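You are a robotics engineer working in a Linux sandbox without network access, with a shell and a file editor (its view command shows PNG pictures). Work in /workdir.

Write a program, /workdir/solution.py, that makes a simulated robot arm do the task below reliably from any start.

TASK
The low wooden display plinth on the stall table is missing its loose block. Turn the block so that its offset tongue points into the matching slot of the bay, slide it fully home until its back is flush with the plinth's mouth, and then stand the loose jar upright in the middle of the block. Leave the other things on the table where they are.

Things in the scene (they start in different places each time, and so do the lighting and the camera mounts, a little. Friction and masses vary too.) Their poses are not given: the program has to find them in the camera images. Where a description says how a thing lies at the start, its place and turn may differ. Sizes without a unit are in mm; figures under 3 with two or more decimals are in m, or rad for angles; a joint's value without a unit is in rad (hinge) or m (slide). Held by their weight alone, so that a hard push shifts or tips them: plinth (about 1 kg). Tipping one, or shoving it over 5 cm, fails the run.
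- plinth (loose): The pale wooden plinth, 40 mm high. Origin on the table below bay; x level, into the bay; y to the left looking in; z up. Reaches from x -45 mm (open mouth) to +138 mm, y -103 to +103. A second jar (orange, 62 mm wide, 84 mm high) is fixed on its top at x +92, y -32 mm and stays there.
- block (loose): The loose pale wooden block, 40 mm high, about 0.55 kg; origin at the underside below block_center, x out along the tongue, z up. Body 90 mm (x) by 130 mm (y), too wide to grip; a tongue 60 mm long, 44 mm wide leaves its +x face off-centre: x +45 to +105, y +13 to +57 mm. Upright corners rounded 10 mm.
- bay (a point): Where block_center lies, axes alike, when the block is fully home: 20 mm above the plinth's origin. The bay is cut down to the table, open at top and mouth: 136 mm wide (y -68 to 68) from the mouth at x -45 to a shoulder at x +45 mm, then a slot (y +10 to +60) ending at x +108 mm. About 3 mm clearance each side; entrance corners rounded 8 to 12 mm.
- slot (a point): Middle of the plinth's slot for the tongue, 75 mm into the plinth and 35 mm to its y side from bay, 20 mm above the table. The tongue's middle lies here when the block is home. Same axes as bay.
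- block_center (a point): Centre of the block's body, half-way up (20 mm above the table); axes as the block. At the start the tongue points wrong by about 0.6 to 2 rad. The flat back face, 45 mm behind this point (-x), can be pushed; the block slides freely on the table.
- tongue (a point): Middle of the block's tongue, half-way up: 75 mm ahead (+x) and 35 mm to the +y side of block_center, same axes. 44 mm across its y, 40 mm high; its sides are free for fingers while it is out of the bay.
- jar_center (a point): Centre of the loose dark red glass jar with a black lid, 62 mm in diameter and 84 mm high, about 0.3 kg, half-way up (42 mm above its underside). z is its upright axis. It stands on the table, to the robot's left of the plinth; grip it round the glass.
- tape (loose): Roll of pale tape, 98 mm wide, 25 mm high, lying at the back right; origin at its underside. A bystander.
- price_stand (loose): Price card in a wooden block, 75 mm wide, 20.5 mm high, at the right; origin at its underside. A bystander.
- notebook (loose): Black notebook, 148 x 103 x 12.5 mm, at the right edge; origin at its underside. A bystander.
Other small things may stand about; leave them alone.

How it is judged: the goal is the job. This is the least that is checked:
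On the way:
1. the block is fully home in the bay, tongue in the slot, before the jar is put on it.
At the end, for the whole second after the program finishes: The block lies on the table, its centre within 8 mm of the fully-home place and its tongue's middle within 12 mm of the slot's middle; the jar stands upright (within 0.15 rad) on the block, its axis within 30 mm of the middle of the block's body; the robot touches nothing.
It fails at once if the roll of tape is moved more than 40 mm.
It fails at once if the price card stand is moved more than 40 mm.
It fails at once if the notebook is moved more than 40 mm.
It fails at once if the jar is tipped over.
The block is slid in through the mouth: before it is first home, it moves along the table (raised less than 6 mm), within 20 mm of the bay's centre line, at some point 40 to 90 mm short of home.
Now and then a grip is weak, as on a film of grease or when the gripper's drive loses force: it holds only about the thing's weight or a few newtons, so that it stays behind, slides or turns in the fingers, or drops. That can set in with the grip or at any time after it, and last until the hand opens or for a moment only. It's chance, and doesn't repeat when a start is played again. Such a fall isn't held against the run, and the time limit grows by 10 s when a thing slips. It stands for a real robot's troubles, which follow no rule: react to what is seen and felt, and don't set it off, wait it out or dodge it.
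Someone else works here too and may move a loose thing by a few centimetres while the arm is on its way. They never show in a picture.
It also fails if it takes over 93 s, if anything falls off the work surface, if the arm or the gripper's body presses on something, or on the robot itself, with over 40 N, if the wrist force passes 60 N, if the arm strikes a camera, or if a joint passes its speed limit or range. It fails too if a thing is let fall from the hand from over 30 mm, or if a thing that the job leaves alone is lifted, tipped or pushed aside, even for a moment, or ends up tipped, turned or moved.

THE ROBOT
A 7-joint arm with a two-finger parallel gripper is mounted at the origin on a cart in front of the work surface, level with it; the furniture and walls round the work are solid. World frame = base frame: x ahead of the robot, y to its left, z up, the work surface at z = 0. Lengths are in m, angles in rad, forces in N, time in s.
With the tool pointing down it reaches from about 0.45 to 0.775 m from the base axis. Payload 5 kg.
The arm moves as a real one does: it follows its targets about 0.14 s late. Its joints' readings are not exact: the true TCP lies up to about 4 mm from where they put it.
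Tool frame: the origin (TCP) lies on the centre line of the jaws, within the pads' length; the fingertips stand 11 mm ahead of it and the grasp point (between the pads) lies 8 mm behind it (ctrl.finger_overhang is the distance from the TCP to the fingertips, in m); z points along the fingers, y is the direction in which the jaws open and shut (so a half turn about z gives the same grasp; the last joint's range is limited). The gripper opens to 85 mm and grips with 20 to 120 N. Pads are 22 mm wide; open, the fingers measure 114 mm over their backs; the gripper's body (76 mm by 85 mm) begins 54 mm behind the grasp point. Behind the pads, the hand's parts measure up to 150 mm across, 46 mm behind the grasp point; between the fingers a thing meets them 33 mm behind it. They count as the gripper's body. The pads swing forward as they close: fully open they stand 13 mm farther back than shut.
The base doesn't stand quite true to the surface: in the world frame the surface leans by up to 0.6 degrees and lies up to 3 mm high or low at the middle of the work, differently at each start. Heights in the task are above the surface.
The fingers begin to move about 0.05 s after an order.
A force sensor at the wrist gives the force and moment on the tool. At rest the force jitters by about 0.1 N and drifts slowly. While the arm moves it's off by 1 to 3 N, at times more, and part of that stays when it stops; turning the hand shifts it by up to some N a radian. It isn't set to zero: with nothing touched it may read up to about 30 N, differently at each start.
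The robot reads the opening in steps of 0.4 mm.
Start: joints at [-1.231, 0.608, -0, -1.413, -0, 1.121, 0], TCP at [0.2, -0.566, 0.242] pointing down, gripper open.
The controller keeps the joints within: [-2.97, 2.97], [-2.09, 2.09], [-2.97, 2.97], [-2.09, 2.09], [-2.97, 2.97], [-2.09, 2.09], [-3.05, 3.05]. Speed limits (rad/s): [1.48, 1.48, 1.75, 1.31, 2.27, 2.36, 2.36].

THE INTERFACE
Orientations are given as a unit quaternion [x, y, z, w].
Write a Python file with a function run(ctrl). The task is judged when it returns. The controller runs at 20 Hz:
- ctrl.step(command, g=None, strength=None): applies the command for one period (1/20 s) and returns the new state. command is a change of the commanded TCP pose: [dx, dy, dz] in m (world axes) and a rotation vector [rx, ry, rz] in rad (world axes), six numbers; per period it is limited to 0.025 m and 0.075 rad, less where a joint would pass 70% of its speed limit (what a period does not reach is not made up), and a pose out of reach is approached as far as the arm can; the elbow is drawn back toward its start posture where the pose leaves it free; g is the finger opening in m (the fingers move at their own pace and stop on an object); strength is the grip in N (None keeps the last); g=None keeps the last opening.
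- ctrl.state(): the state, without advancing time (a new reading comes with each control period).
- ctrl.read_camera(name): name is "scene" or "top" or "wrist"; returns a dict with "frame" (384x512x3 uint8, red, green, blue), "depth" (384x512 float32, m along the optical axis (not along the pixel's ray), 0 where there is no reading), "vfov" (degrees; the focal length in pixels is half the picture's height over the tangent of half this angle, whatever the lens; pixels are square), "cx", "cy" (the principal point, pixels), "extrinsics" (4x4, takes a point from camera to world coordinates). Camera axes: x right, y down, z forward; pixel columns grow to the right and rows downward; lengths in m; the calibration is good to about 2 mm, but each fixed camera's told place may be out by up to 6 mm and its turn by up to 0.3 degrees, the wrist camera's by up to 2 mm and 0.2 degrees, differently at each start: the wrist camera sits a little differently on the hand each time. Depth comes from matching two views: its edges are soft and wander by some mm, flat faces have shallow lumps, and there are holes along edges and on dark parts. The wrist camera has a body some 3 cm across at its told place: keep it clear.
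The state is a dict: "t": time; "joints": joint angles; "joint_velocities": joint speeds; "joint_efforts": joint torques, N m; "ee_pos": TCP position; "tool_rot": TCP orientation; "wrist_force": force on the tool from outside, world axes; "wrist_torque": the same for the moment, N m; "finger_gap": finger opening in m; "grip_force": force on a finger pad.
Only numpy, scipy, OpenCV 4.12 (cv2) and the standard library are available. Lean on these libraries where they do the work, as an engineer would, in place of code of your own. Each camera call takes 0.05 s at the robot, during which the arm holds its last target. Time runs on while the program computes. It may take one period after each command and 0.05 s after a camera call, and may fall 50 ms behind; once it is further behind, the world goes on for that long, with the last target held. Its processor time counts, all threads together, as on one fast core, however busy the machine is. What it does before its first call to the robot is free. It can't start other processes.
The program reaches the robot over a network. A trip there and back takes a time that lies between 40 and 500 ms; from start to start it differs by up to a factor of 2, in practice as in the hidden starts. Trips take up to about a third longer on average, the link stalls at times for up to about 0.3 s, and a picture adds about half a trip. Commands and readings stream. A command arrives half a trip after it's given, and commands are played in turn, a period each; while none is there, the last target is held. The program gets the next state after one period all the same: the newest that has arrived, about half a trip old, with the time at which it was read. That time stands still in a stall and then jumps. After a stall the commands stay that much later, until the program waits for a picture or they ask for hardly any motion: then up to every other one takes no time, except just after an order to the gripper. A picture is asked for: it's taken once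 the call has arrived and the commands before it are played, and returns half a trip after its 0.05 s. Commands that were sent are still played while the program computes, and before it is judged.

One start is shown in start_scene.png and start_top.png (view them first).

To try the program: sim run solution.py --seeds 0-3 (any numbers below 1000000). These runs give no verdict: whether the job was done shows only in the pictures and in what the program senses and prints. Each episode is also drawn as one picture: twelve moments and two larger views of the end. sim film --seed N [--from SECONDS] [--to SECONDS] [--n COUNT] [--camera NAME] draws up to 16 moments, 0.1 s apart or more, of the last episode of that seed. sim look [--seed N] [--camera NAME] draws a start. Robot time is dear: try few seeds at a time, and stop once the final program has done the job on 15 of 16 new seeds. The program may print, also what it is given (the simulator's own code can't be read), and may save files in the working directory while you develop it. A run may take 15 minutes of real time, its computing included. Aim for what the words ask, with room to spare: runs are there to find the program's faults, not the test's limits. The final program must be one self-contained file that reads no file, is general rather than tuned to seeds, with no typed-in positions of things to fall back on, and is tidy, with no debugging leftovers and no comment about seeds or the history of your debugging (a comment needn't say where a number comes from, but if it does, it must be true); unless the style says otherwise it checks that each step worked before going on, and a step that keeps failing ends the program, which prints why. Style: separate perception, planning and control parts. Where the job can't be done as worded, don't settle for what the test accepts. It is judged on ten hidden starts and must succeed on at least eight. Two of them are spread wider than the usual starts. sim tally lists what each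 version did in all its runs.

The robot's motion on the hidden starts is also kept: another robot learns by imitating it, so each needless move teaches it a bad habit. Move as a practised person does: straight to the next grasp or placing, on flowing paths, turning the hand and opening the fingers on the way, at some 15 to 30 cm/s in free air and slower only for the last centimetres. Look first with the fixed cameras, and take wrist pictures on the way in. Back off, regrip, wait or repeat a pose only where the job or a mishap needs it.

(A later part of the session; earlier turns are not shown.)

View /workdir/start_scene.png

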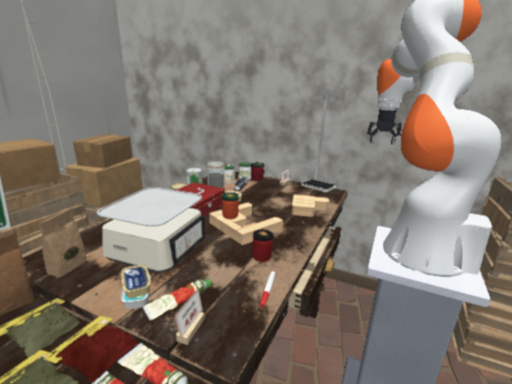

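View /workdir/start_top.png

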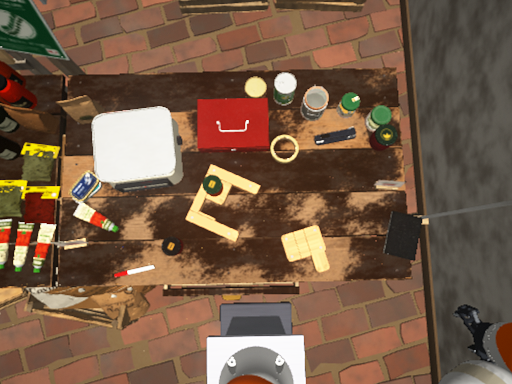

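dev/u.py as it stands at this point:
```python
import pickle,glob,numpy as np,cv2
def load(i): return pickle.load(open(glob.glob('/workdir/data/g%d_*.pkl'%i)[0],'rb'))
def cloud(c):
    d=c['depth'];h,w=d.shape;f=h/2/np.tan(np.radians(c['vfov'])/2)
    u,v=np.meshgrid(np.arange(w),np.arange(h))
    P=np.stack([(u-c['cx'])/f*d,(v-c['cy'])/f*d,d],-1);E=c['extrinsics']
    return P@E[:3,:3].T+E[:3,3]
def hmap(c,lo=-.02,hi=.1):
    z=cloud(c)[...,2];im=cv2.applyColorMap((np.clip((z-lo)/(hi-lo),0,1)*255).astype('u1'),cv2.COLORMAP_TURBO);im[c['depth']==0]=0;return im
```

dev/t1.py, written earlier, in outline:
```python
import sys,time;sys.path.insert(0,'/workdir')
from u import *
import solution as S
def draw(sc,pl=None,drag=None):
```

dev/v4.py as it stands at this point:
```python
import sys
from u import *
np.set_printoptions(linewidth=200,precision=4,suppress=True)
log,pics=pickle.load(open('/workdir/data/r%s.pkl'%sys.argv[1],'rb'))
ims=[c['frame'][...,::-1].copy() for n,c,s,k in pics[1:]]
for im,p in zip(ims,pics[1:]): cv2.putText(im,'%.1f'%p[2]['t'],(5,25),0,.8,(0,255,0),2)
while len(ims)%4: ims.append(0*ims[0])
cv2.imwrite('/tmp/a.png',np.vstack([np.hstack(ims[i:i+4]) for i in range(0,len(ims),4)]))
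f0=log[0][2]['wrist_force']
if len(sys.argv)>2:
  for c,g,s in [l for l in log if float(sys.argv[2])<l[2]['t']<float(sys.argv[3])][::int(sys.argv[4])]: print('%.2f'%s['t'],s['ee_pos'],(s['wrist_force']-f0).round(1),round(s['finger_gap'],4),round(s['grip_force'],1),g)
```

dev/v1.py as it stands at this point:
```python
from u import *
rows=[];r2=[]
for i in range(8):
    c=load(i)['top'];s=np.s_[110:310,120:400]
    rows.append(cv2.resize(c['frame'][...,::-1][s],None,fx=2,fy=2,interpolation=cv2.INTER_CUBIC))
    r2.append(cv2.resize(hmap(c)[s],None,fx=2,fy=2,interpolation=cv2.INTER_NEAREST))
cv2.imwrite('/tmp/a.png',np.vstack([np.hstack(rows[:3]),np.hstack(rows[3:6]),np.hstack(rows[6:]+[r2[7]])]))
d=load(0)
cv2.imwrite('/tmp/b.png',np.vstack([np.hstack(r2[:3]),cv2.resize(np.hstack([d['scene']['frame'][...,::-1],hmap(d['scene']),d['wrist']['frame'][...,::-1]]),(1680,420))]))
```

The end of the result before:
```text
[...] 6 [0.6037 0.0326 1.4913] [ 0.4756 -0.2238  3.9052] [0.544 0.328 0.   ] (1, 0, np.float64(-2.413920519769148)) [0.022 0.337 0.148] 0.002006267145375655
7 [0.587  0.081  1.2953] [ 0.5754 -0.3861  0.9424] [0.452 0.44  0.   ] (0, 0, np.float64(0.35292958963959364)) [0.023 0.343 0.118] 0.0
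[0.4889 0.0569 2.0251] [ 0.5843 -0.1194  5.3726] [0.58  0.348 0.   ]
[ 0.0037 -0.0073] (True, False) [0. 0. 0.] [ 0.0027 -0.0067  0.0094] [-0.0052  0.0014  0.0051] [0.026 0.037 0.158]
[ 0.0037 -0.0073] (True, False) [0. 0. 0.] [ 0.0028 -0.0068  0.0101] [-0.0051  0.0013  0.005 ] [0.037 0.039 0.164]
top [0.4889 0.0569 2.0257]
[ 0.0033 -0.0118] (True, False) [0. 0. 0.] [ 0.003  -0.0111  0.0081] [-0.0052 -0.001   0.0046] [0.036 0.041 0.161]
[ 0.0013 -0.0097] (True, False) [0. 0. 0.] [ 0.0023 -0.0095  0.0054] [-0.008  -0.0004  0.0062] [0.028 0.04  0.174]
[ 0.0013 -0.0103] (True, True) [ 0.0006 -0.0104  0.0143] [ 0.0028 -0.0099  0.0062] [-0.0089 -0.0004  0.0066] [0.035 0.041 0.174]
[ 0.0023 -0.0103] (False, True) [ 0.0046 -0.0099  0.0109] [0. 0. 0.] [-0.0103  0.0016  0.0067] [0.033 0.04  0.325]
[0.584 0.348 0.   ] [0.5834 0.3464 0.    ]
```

```bash
cd /workdir; sim run dev/wrap.py --seeds 2-5
```

```text
seed 2: ran (23.92 s, 0.38 s of it while the program computed)
  peaks (forces smoothed over 0.04 s; joint_speed as a share of its limit): {'wrist_N': 23.27, 'joint_speed': 0.51}; upsets: ['block was moved 19 mm at 2.3 s']
  printed:
    0.3 survey [0.5495 0.1194 1.7757] [ 0.4421 -0.1652  4.1811] [0.512 0.384 0.   ]
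    0.3 refine (1, 0) -2.41 0.0027
    2.9 align [-0.0057 -0.0027]
    2.9 inspect (True, False) pl [0.5437 0.1166 1.7757] bl [ 0.4519 -0.1777  4.1878] seat [-0.2694  0.1498  2.4121]
    4.5 glance None
    4.5 refine (1, 0) -2.41 0.0011
    4.6 gripped True 0.0435 40.5
    8.7 inspect (True, True) pl [0.544  0.1174 1.7865] bl [ 0.5727 -0.02   -4.4938] seat [-0.1404  0.0014  0.0029]
    13.8 inspect (True, True) pl [0.5435 0.1203 1.7867] bl [0.5424 0.1196 1.7856] seat [-0.0005  0.0012 -0.0011]
    15.7 fit_lid [0.5128 0.3863 0.    ]
    17.4 glance None
    17.5 gripped True 0.06 23.6
    20.3 held_lid [0.0003 0.0004 0.0332] [0.0155 0.0217 0.9996]
    22.4 fit_lid [0.5428 0.1186 0.04  ]
    22.5 inspect (True, True) pl [0.5451 0.1202 1.7877] bl [0.5441 0.1196 1.7868] seat [-0.0004  0.0011 -0.0009]
    done: the block is home and the jar stands on it
    log 429793
seed 3: ran (22.19 s, 0.42 s of it while the program computed)
  peaks (forces smoothed over 0.04 s; joint_speed as a share of its limit): {'wrist_N': 18.93, 'joint_speed': 0.42}; upsets: ['block was moved 25 mm at 1.3 s']
  printed:
    0.3 survey [0.4583 0.0171 1.5634] [ 0.4972 -0.3292  0.3286] [0.456 0.392 0.   ]
    0.3 refine (0, 0) 1.23 0.0
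    2.4 align [-0.0023  0.0033]
    2.5 inspect (True, False) pl [0.456  0.0204 1.5634] bl [ 0.483  -0.3049  0.3358] seat [-0.3251 -0.0294 -1.2276]
    4.0 glance None
    4.0 refine (0, 0) 1.23 0.0
    4.1 gripped True 0.0435 41.0
    7.3 inspect (True, True) pl [0.4565 0.0214 1.5722] bl [ 0.455  -0.1212  1.5598] seat [-0.1426  0.0017 -0.0124]
    11.9 inspect (True, True) pl [0.4572 0.0214 1.5726] bl [0.4554 0.021  1.5721] seat [-0.0004  0.0018 -0.0005]
    14.0 fit_lid [0.4531 0.3956 0.    ]
    15.6 glance None
    15.7 gripped True 0.0624 22.9
    18.7 held_lid [0.0004 0.0004 0.0333] [0.0198 0.0181 0.9996]
    20.8 fit_lid [0.455  0.0224 0.04  ]
    20.8 inspect (True, True) pl [0.4575 0.0219 1.5731] bl [0.4558 0.0214 1.5717] seat [-0.0005  0.0017 -0.0014]
    done: the block is home and the jar stands on it
    log 433827
seed 4: ran (23.68 s, 0.4 s of it while the program computed)
  peaks (forces smoothed over 0.04 s; joint_speed as a share of its limit): {'wrist_N': 12.76, 'joint_speed': 0.57}
  printed:
    0.2 survey [0.4658 0.0717 1.2919] [ 0.5664 -0.3054  5.9588] [0.544 0.384 0.   ]
    0.2 refine (0, 0.12) 1.62 0.0
    2.6 align [ 0.0047 -0.0057]
    2.6 inspect (True, False) pl [0.4706 0.066  1.2919] bl [ 0.5713 -0.311   5.9714] seat [-0.3347 -0.2006 -1.6037]
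    4.5 glance None
    4.5 refine (0, 0.12) 1.62 0.0
    4.7 gripped True 0.0435 42.7
    8.7 inspect (True, True) pl [0.4675 0.0666 1.3076] bl [ 0.433  -0.0695  1.2969] seat [-0.1404 -0.0021 -0.0107]
    13.2 inspect (True, True) pl [0.4684 0.0666 1.309 ] bl [0.4665 0.0667 1.3089] seat [-0.0004  0.0019 -0.0001]
    15.1 fit_lid [0.5407 0.3808 0.    ]
    17.4 glance None
    17.5 gripped True 0.0624 24.1
    20.2 held_lid [0.0004 0.0006 0.0333] [0.0205 0.0295 0.9994]
    22.2 fit_lid [0.4665 0.0649 0.04  ]
    22.3 inspect (True, True) pl [0.4691 0.0663 1.3088] bl [0.4672 0.066  1.3084] seat [-0.0008  0.0018 -0.0004]
    done: the block is home and the jar stands on it
    log 455774
seed 5: ran (24.05 s, 0.49 s of it while the program computed)
  peaks (forces smoothed over 0.04 s; joint_speed as a share of its limit): {'wrist_N': 21.62, 'joint_speed': 0.52}
  printed:
    0.5 survey [0.6037 0.0326 1.4913] [ 0.4756 -0.2238  3.9052] [0.544 0.328 0.   ]
    0.5 refine (1, 0) -2.41 0.0022
    2.9 align [ 0.0013 -0.0013]
    2.9 inspect (True, False) pl [0.6049 0.0313 1.4913] bl [ 0.4754 -0.2247  3.9209] seat [-0.2656  0.1088  2.4296]
    4.5 glance None
    4.6 refine (1, 0) -2.41 0.0018
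    4.7 gripped True 0.0435 40.3
    8.8 inspect (True, True) pl [0.6033 0.0303 1.503 ] bl [ 0.5944 -0.1086 -4.7777] seat [-0.1392 -0.0006  0.0024]
    13.8 inspect (True, True) pl [0.6037 0.0312 1.5023] bl [0.6025 0.0299 1.5038] seat [-0.0014  0.0011  0.0014]
    15.8 fit_lid [0.5422 0.3286 0.    ]
    17.6 glance None
    17.7 gripped True 0.0628 23.1
    20.4 held_lid [-0.0002  0.0003  0.0335] [-0.0086  0.0149  0.9999]
    22.6 fit_lid [0.6019 0.0295 0.04  ]
    22.6 inspect (True, True) pl [0.6039 0.0311 1.5042] bl [0.6028 0.0297 1.5032] seat [-0.0015  0.001  -0.001 ]
    done: the block is home and the jar stands on it
    log 421482
seed 2 drawn, picture: /workdir/pics/film_15_2.png
seed 3 drawn, picture: /workdir/pics/film_15_3.png
seed 4 drawn, picture: /workdir/pics/film_15_4.png
seed 5 drawn, picture: /workdir/pics/film_15_5.png
4 run
```

```bash
cd /workdir/dev; cat > v5.py <<'E'
import sys
from u import *
from scipy.spatial.transform import Rotation as R
ims=[]
for tag in sys.argv[1:]:
    log,pics=pickle.load(open('/workdir/data/r%s.pkl'%tag,'rb'))
    t=np.array([l[2]['t'] for l in log]);P=np.array([l[2]['ee_pos'] for l in log]);F=np.array([l[2]['wrist_force'] for l in log]);F=F-F[0];Q=np.array([l[2]['joints'] for l in log])
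    k=np.r_[True,np.diff(t)>.01];t,P,F,Q=t[k],P[k],F[k],Q[k];gap=np.array([l[2]['finger_gap'] for l in log])[k]
    v=np.r_[0,np.linalg.norm(np.diff(P,axis=0),axis=1)/np.diff(t)]
    yaw=np.unwrap(R.from_quat([l[2]['tool_rot'] for l in log]).as_euler('ZYX')[:,0])[k]
    im=np.full((260,1700,3),255,'u1')
    def pl(y,c):cv2.polylines(im,[np.c_[t*45,250-y].astype('i4')],False,c,1,cv2.LINE_AA)
    pl(v*700,(0,0,0));pl(P[:,2]*1000,(255,0,0));pl(np.linalg.norm(F,axis=1)*6,(0,0,255));pl(yaw*25+120,(0,160,0));pl(gap*1000,(200,0,200))
    for p in pics: cv2.line(im,(int(p[2]['t']*45),0),(int(p[2]['t']*45),20),(0,0,0))
    cv2.polylines(im,[np.c_[1520-P[:,1]*330,250-(P[:,0]-.15)*330].astype('i4')],False,(0,0,0),1,cv2.LINE_AA)
    cv2.putText(im,tag,(5,40),0,.6,(0,0,0));ims.append(im)
    print(tag,'qmax',np.abs(Q).max(0).round(2))
cv2.imwrite('/tmp/b.png',np.vstack(ims))
E
python3 v5.py 429793 433827 455774 421482; python3 v4.py 429793
```

View /tmp/b.png

View /tmp/a.png

```text
429793 qmax [1.23 0.95 0.43 1.88 0.43 1.12 2.69]
433827 qmax [1.23 0.93 0.36 2.06 0.44 1.12 1.72]
455774 qmax [1.23 1.23 0.3  2.04 0.46 1.24 2.08]
421482 qmax [1.23 0.96 0.35 1.76 0.42 1.12 2.21]
```

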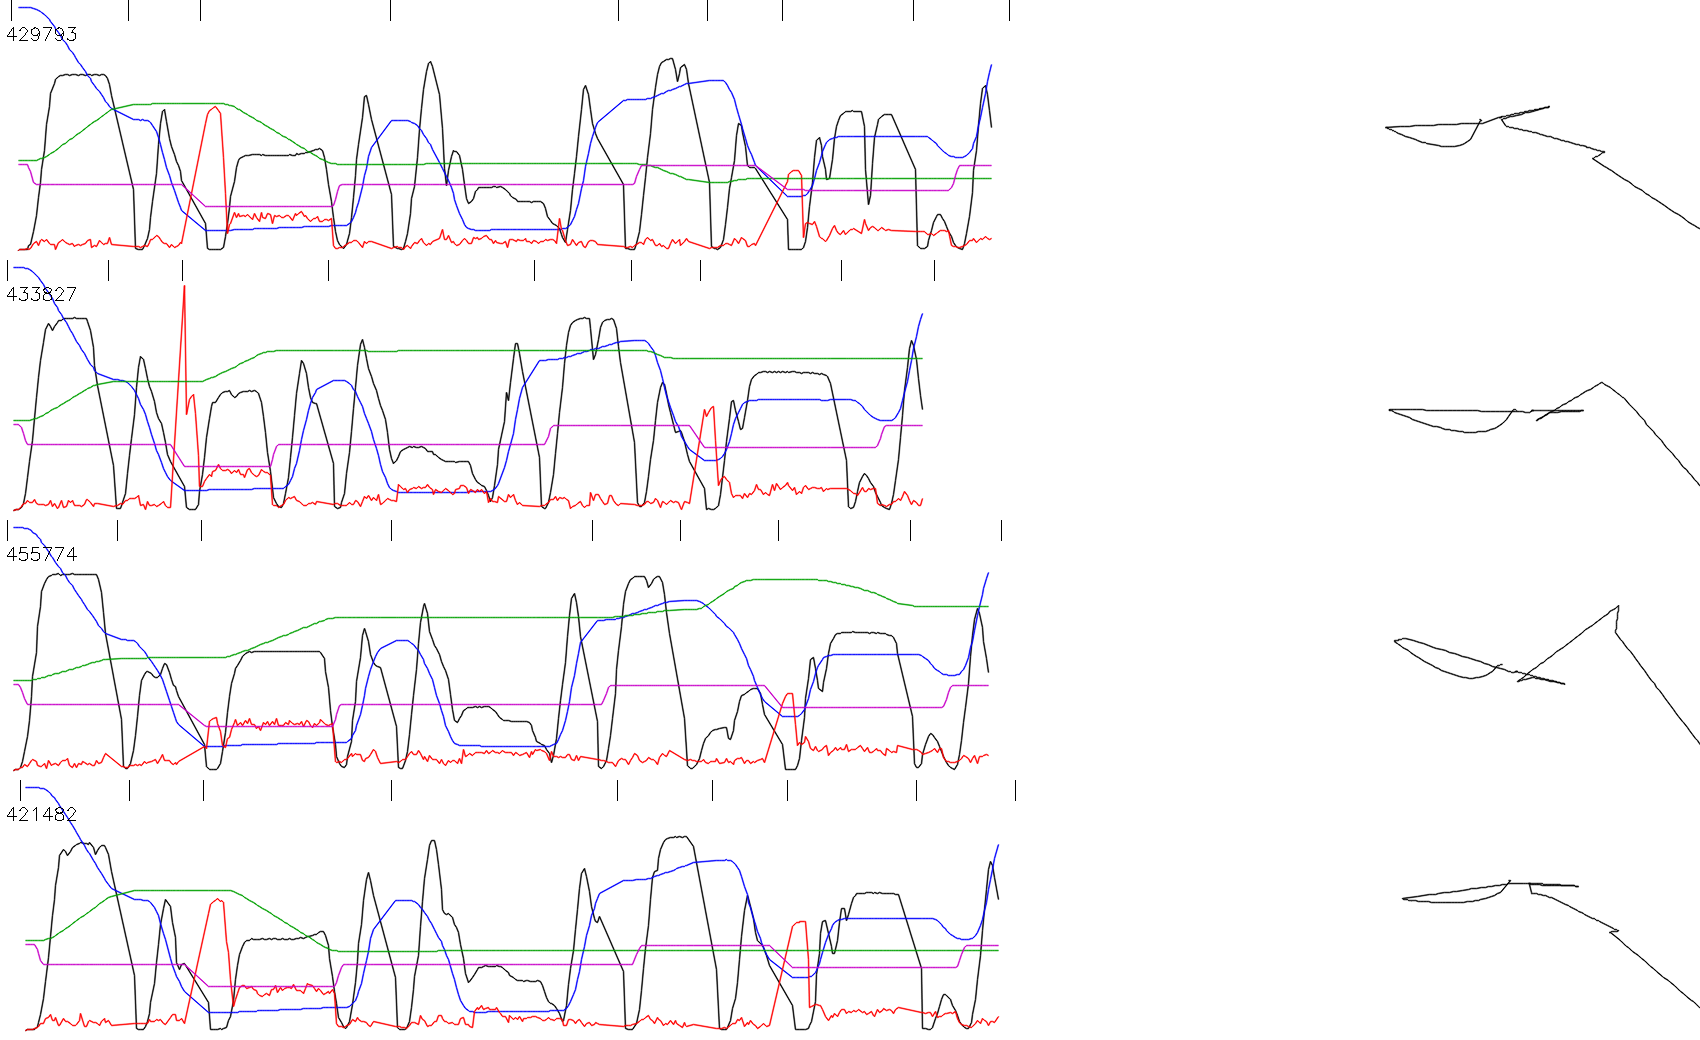

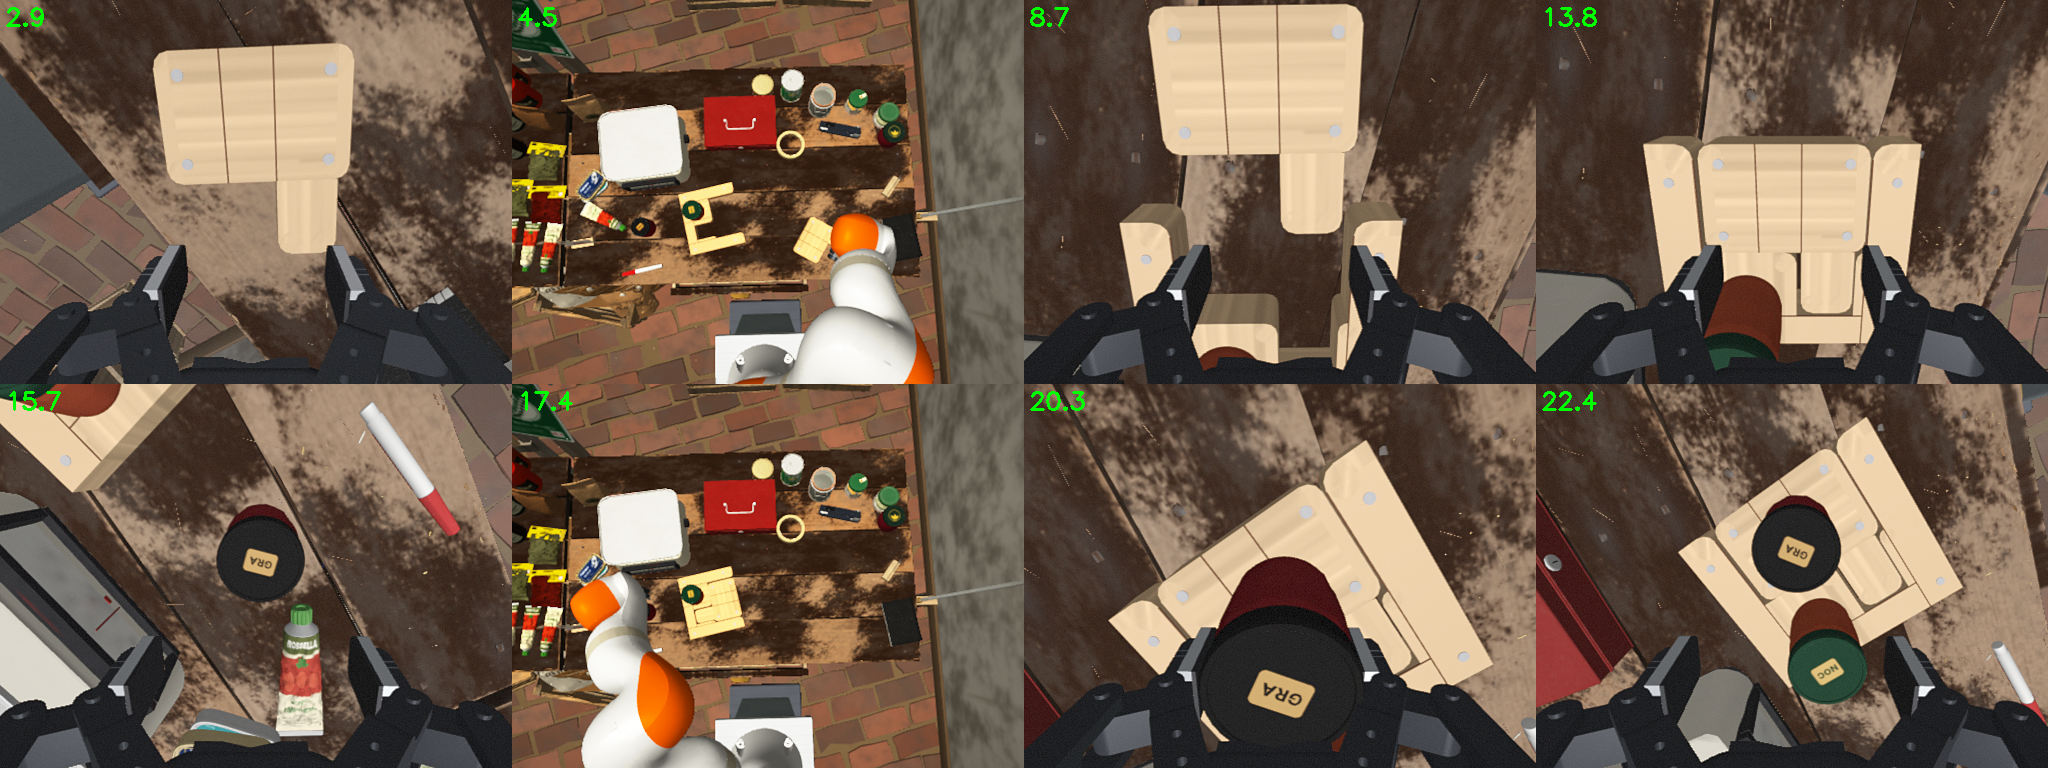

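```bash
cd /workdir/dev; cat > t5.py <<'E'
from t1 import *
ims=[]
for tag in ('455774','429793','433827','457161'):
    log,pics=pickle.load(open('/workdir/data/r%s.pkl'%tag,'rb'))
    v=S.View(pics[0][1]);sc=S.Scene(v);sc.survey(v);sc.align(S.View(pics[1][1],hand=pics[1][2]['ee_pos']))
    sc.block=sc.plinth.copy();y=S.Rotation.from_quat(pics[4][2]['tool_rot']).as_euler('ZYX')[0]
    a=S.jar_yaws(sc,y)
    def im():
        r,c=S.to_cells(sc.jar[:2]).astype(int);h=sc.heights()[r-35:r+35,c-35:c+35];ims.append(cv2.resize(cv2.applyColorMap((np.clip(h/.15,0,1)*255).astype('u1'),cv2.COLORMAP_TURBO)[::-1,::-1],None,fx=5,fy=5,interpolation=0))
    im()
    w=S.View(pics[5][1],hand=pics[5][2]['ee_pos']);sc.jar=S.fit_lid(w,S.spot_jar(w,sc.plinth,sc.jar));sc.remap(w);print(tag,y,a,S.jar_yaws(sc,a[0]));im()
cv2.imwrite('/tmp/a.png',np.vstack([np.hstack(ims[0::2]),np.hstack(ims[1::2])]))
E
python3 t5.py
cat > t6.py <<'E'
from t1 import *
rng=np.random.default_rng(1);scs=[]
for i in range(8):
    v=S.View(load(i)['top']);sc=S.Scene(v);sc.survey(v);scs.append(sc)
n=0;bad=[];T=[];long=0;st=[]
while n<250:
    sc=scs[rng.integers(8)]
    sc.plinth=np.array([rng.uniform(.44,.63),rng.uniform(-.04,.14),np.pi/2+rng.uniform(-.6,.6)])
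    sc.block=np.array([rng.uniform(.41,.64),rng.uniform(-.42,-.08),np.pi/2+rng.choice([-1,1])*rng.uniform(.4,2.6)])
    by=sc.bystanders();fb=S.footprint(S.BLOCK,sc.block,.016);fp=S.footprint(S.PLINTH,sc.plinth)
    r=np.linalg.norm(S.to_world(sc.block,S.TONGUE_GRIP))
    if (by&(fb|fp|S.footprint(S.BLOCK,S.compose(sc.plinth,S.STAGING),.016))).any() or (fb&fp).any() or not .42<r<.78 or S.to_world(sc.plinth,S.PLINTH.corners)[:,0].min()<.33: continue
    n+=1;t=time.process_time();pl=S.DragPlanner(sc)
    try:
        d=pl.plan();T.append(time.process_time()-t);h=pl.hands(d);long+=abs(d.turn)>np.pi
        q=S.joint_angles(h[:,:3],S.reachable_rotations(h));st.append((pl.refine(d)[1],abs(d.pitch),np.abs(q[:,-1]).max(),np.linalg.norm(S.wrist_offset(h),axis=1).min(),len(S.schedule(h,np.full(200,.17)))*.05,S.hand_clearance(sc.heights(),h[0],.02,h[0,3],.066)))
        if st[-1][0]>.006 or abs(d.turn)>np.pi: bad.append(draw(sc,pl,d));print('tight',sc.plinth,sc.block,d[:3],st[-1][0])
    except S.Failure as e: print(e,sc.plinth,sc.block,[len(pl.grips(a)) for a in (S.wrap(sc.plinth[2]-sc.block[2]),)]);bad.insert(0,draw(sc))
print(np.percentile(T,[50,90,100]),long,np.percentile(np.minimum(st,99),[0,5,50,95,100],axis=0),len(bad))
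bad=(bad+[0*bad[0]]*9)[:9];cv2.imwrite('/tmp/b.png',np.vstack([np.hstack(bad[i:i+3]) for i in (0,3,6)]))
E
OMP_NUM_THREADS=1 OPENBLAS_NUM_THREADS=1 python3 t6.py
```

View /tmp/a.png

View /tmp/b.png

```text
455774 1.3077077994627764 (np.float64(1.4577077994627763), np.float64(1.4577077994627763)) (np.float64(2.807707799462776), np.float64(1.6077077994627762))
429793 -1.3548578952219739 (np.float64(-2.104857895221974), np.float64(-2.104857895221974)) (np.float64(-1.954857895221974), np.float64(-1.954857895221974))
433827 1.5723773992934738 (np.float64(1.7223773992934737), np.float64(1.7223773992934737)) (np.float64(1.2723773992934737), np.float64(1.2723773992934737))
457161 2.0384775464017766 (np.float64(0.6884775464017767), np.float64(0.9884775464017768)) (np.float64(0.38847754640177673), np.float64(0.9884775464017768))
no clear way to slide the block to the mouth [0.441  0.076  1.3367] [ 0.4668 -0.2142  2.3583] [6]
[0.1049 0.1478 0.5564] 0 [[ 0.      0.      0.4289  0.42    0.75   -0.005 ]
 [ 0.      0.      0.8836  0.4252  1.05    0.0134]
 [ 0.      0.      1.4925  0.4846  1.8     0.0973]
 [ 0.0029  0.24    2.224   0.5591  2.73   99.    ]
 [ 0.0059  0.35    2.6372  0.5879  3.7    99.    ]] 1
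```

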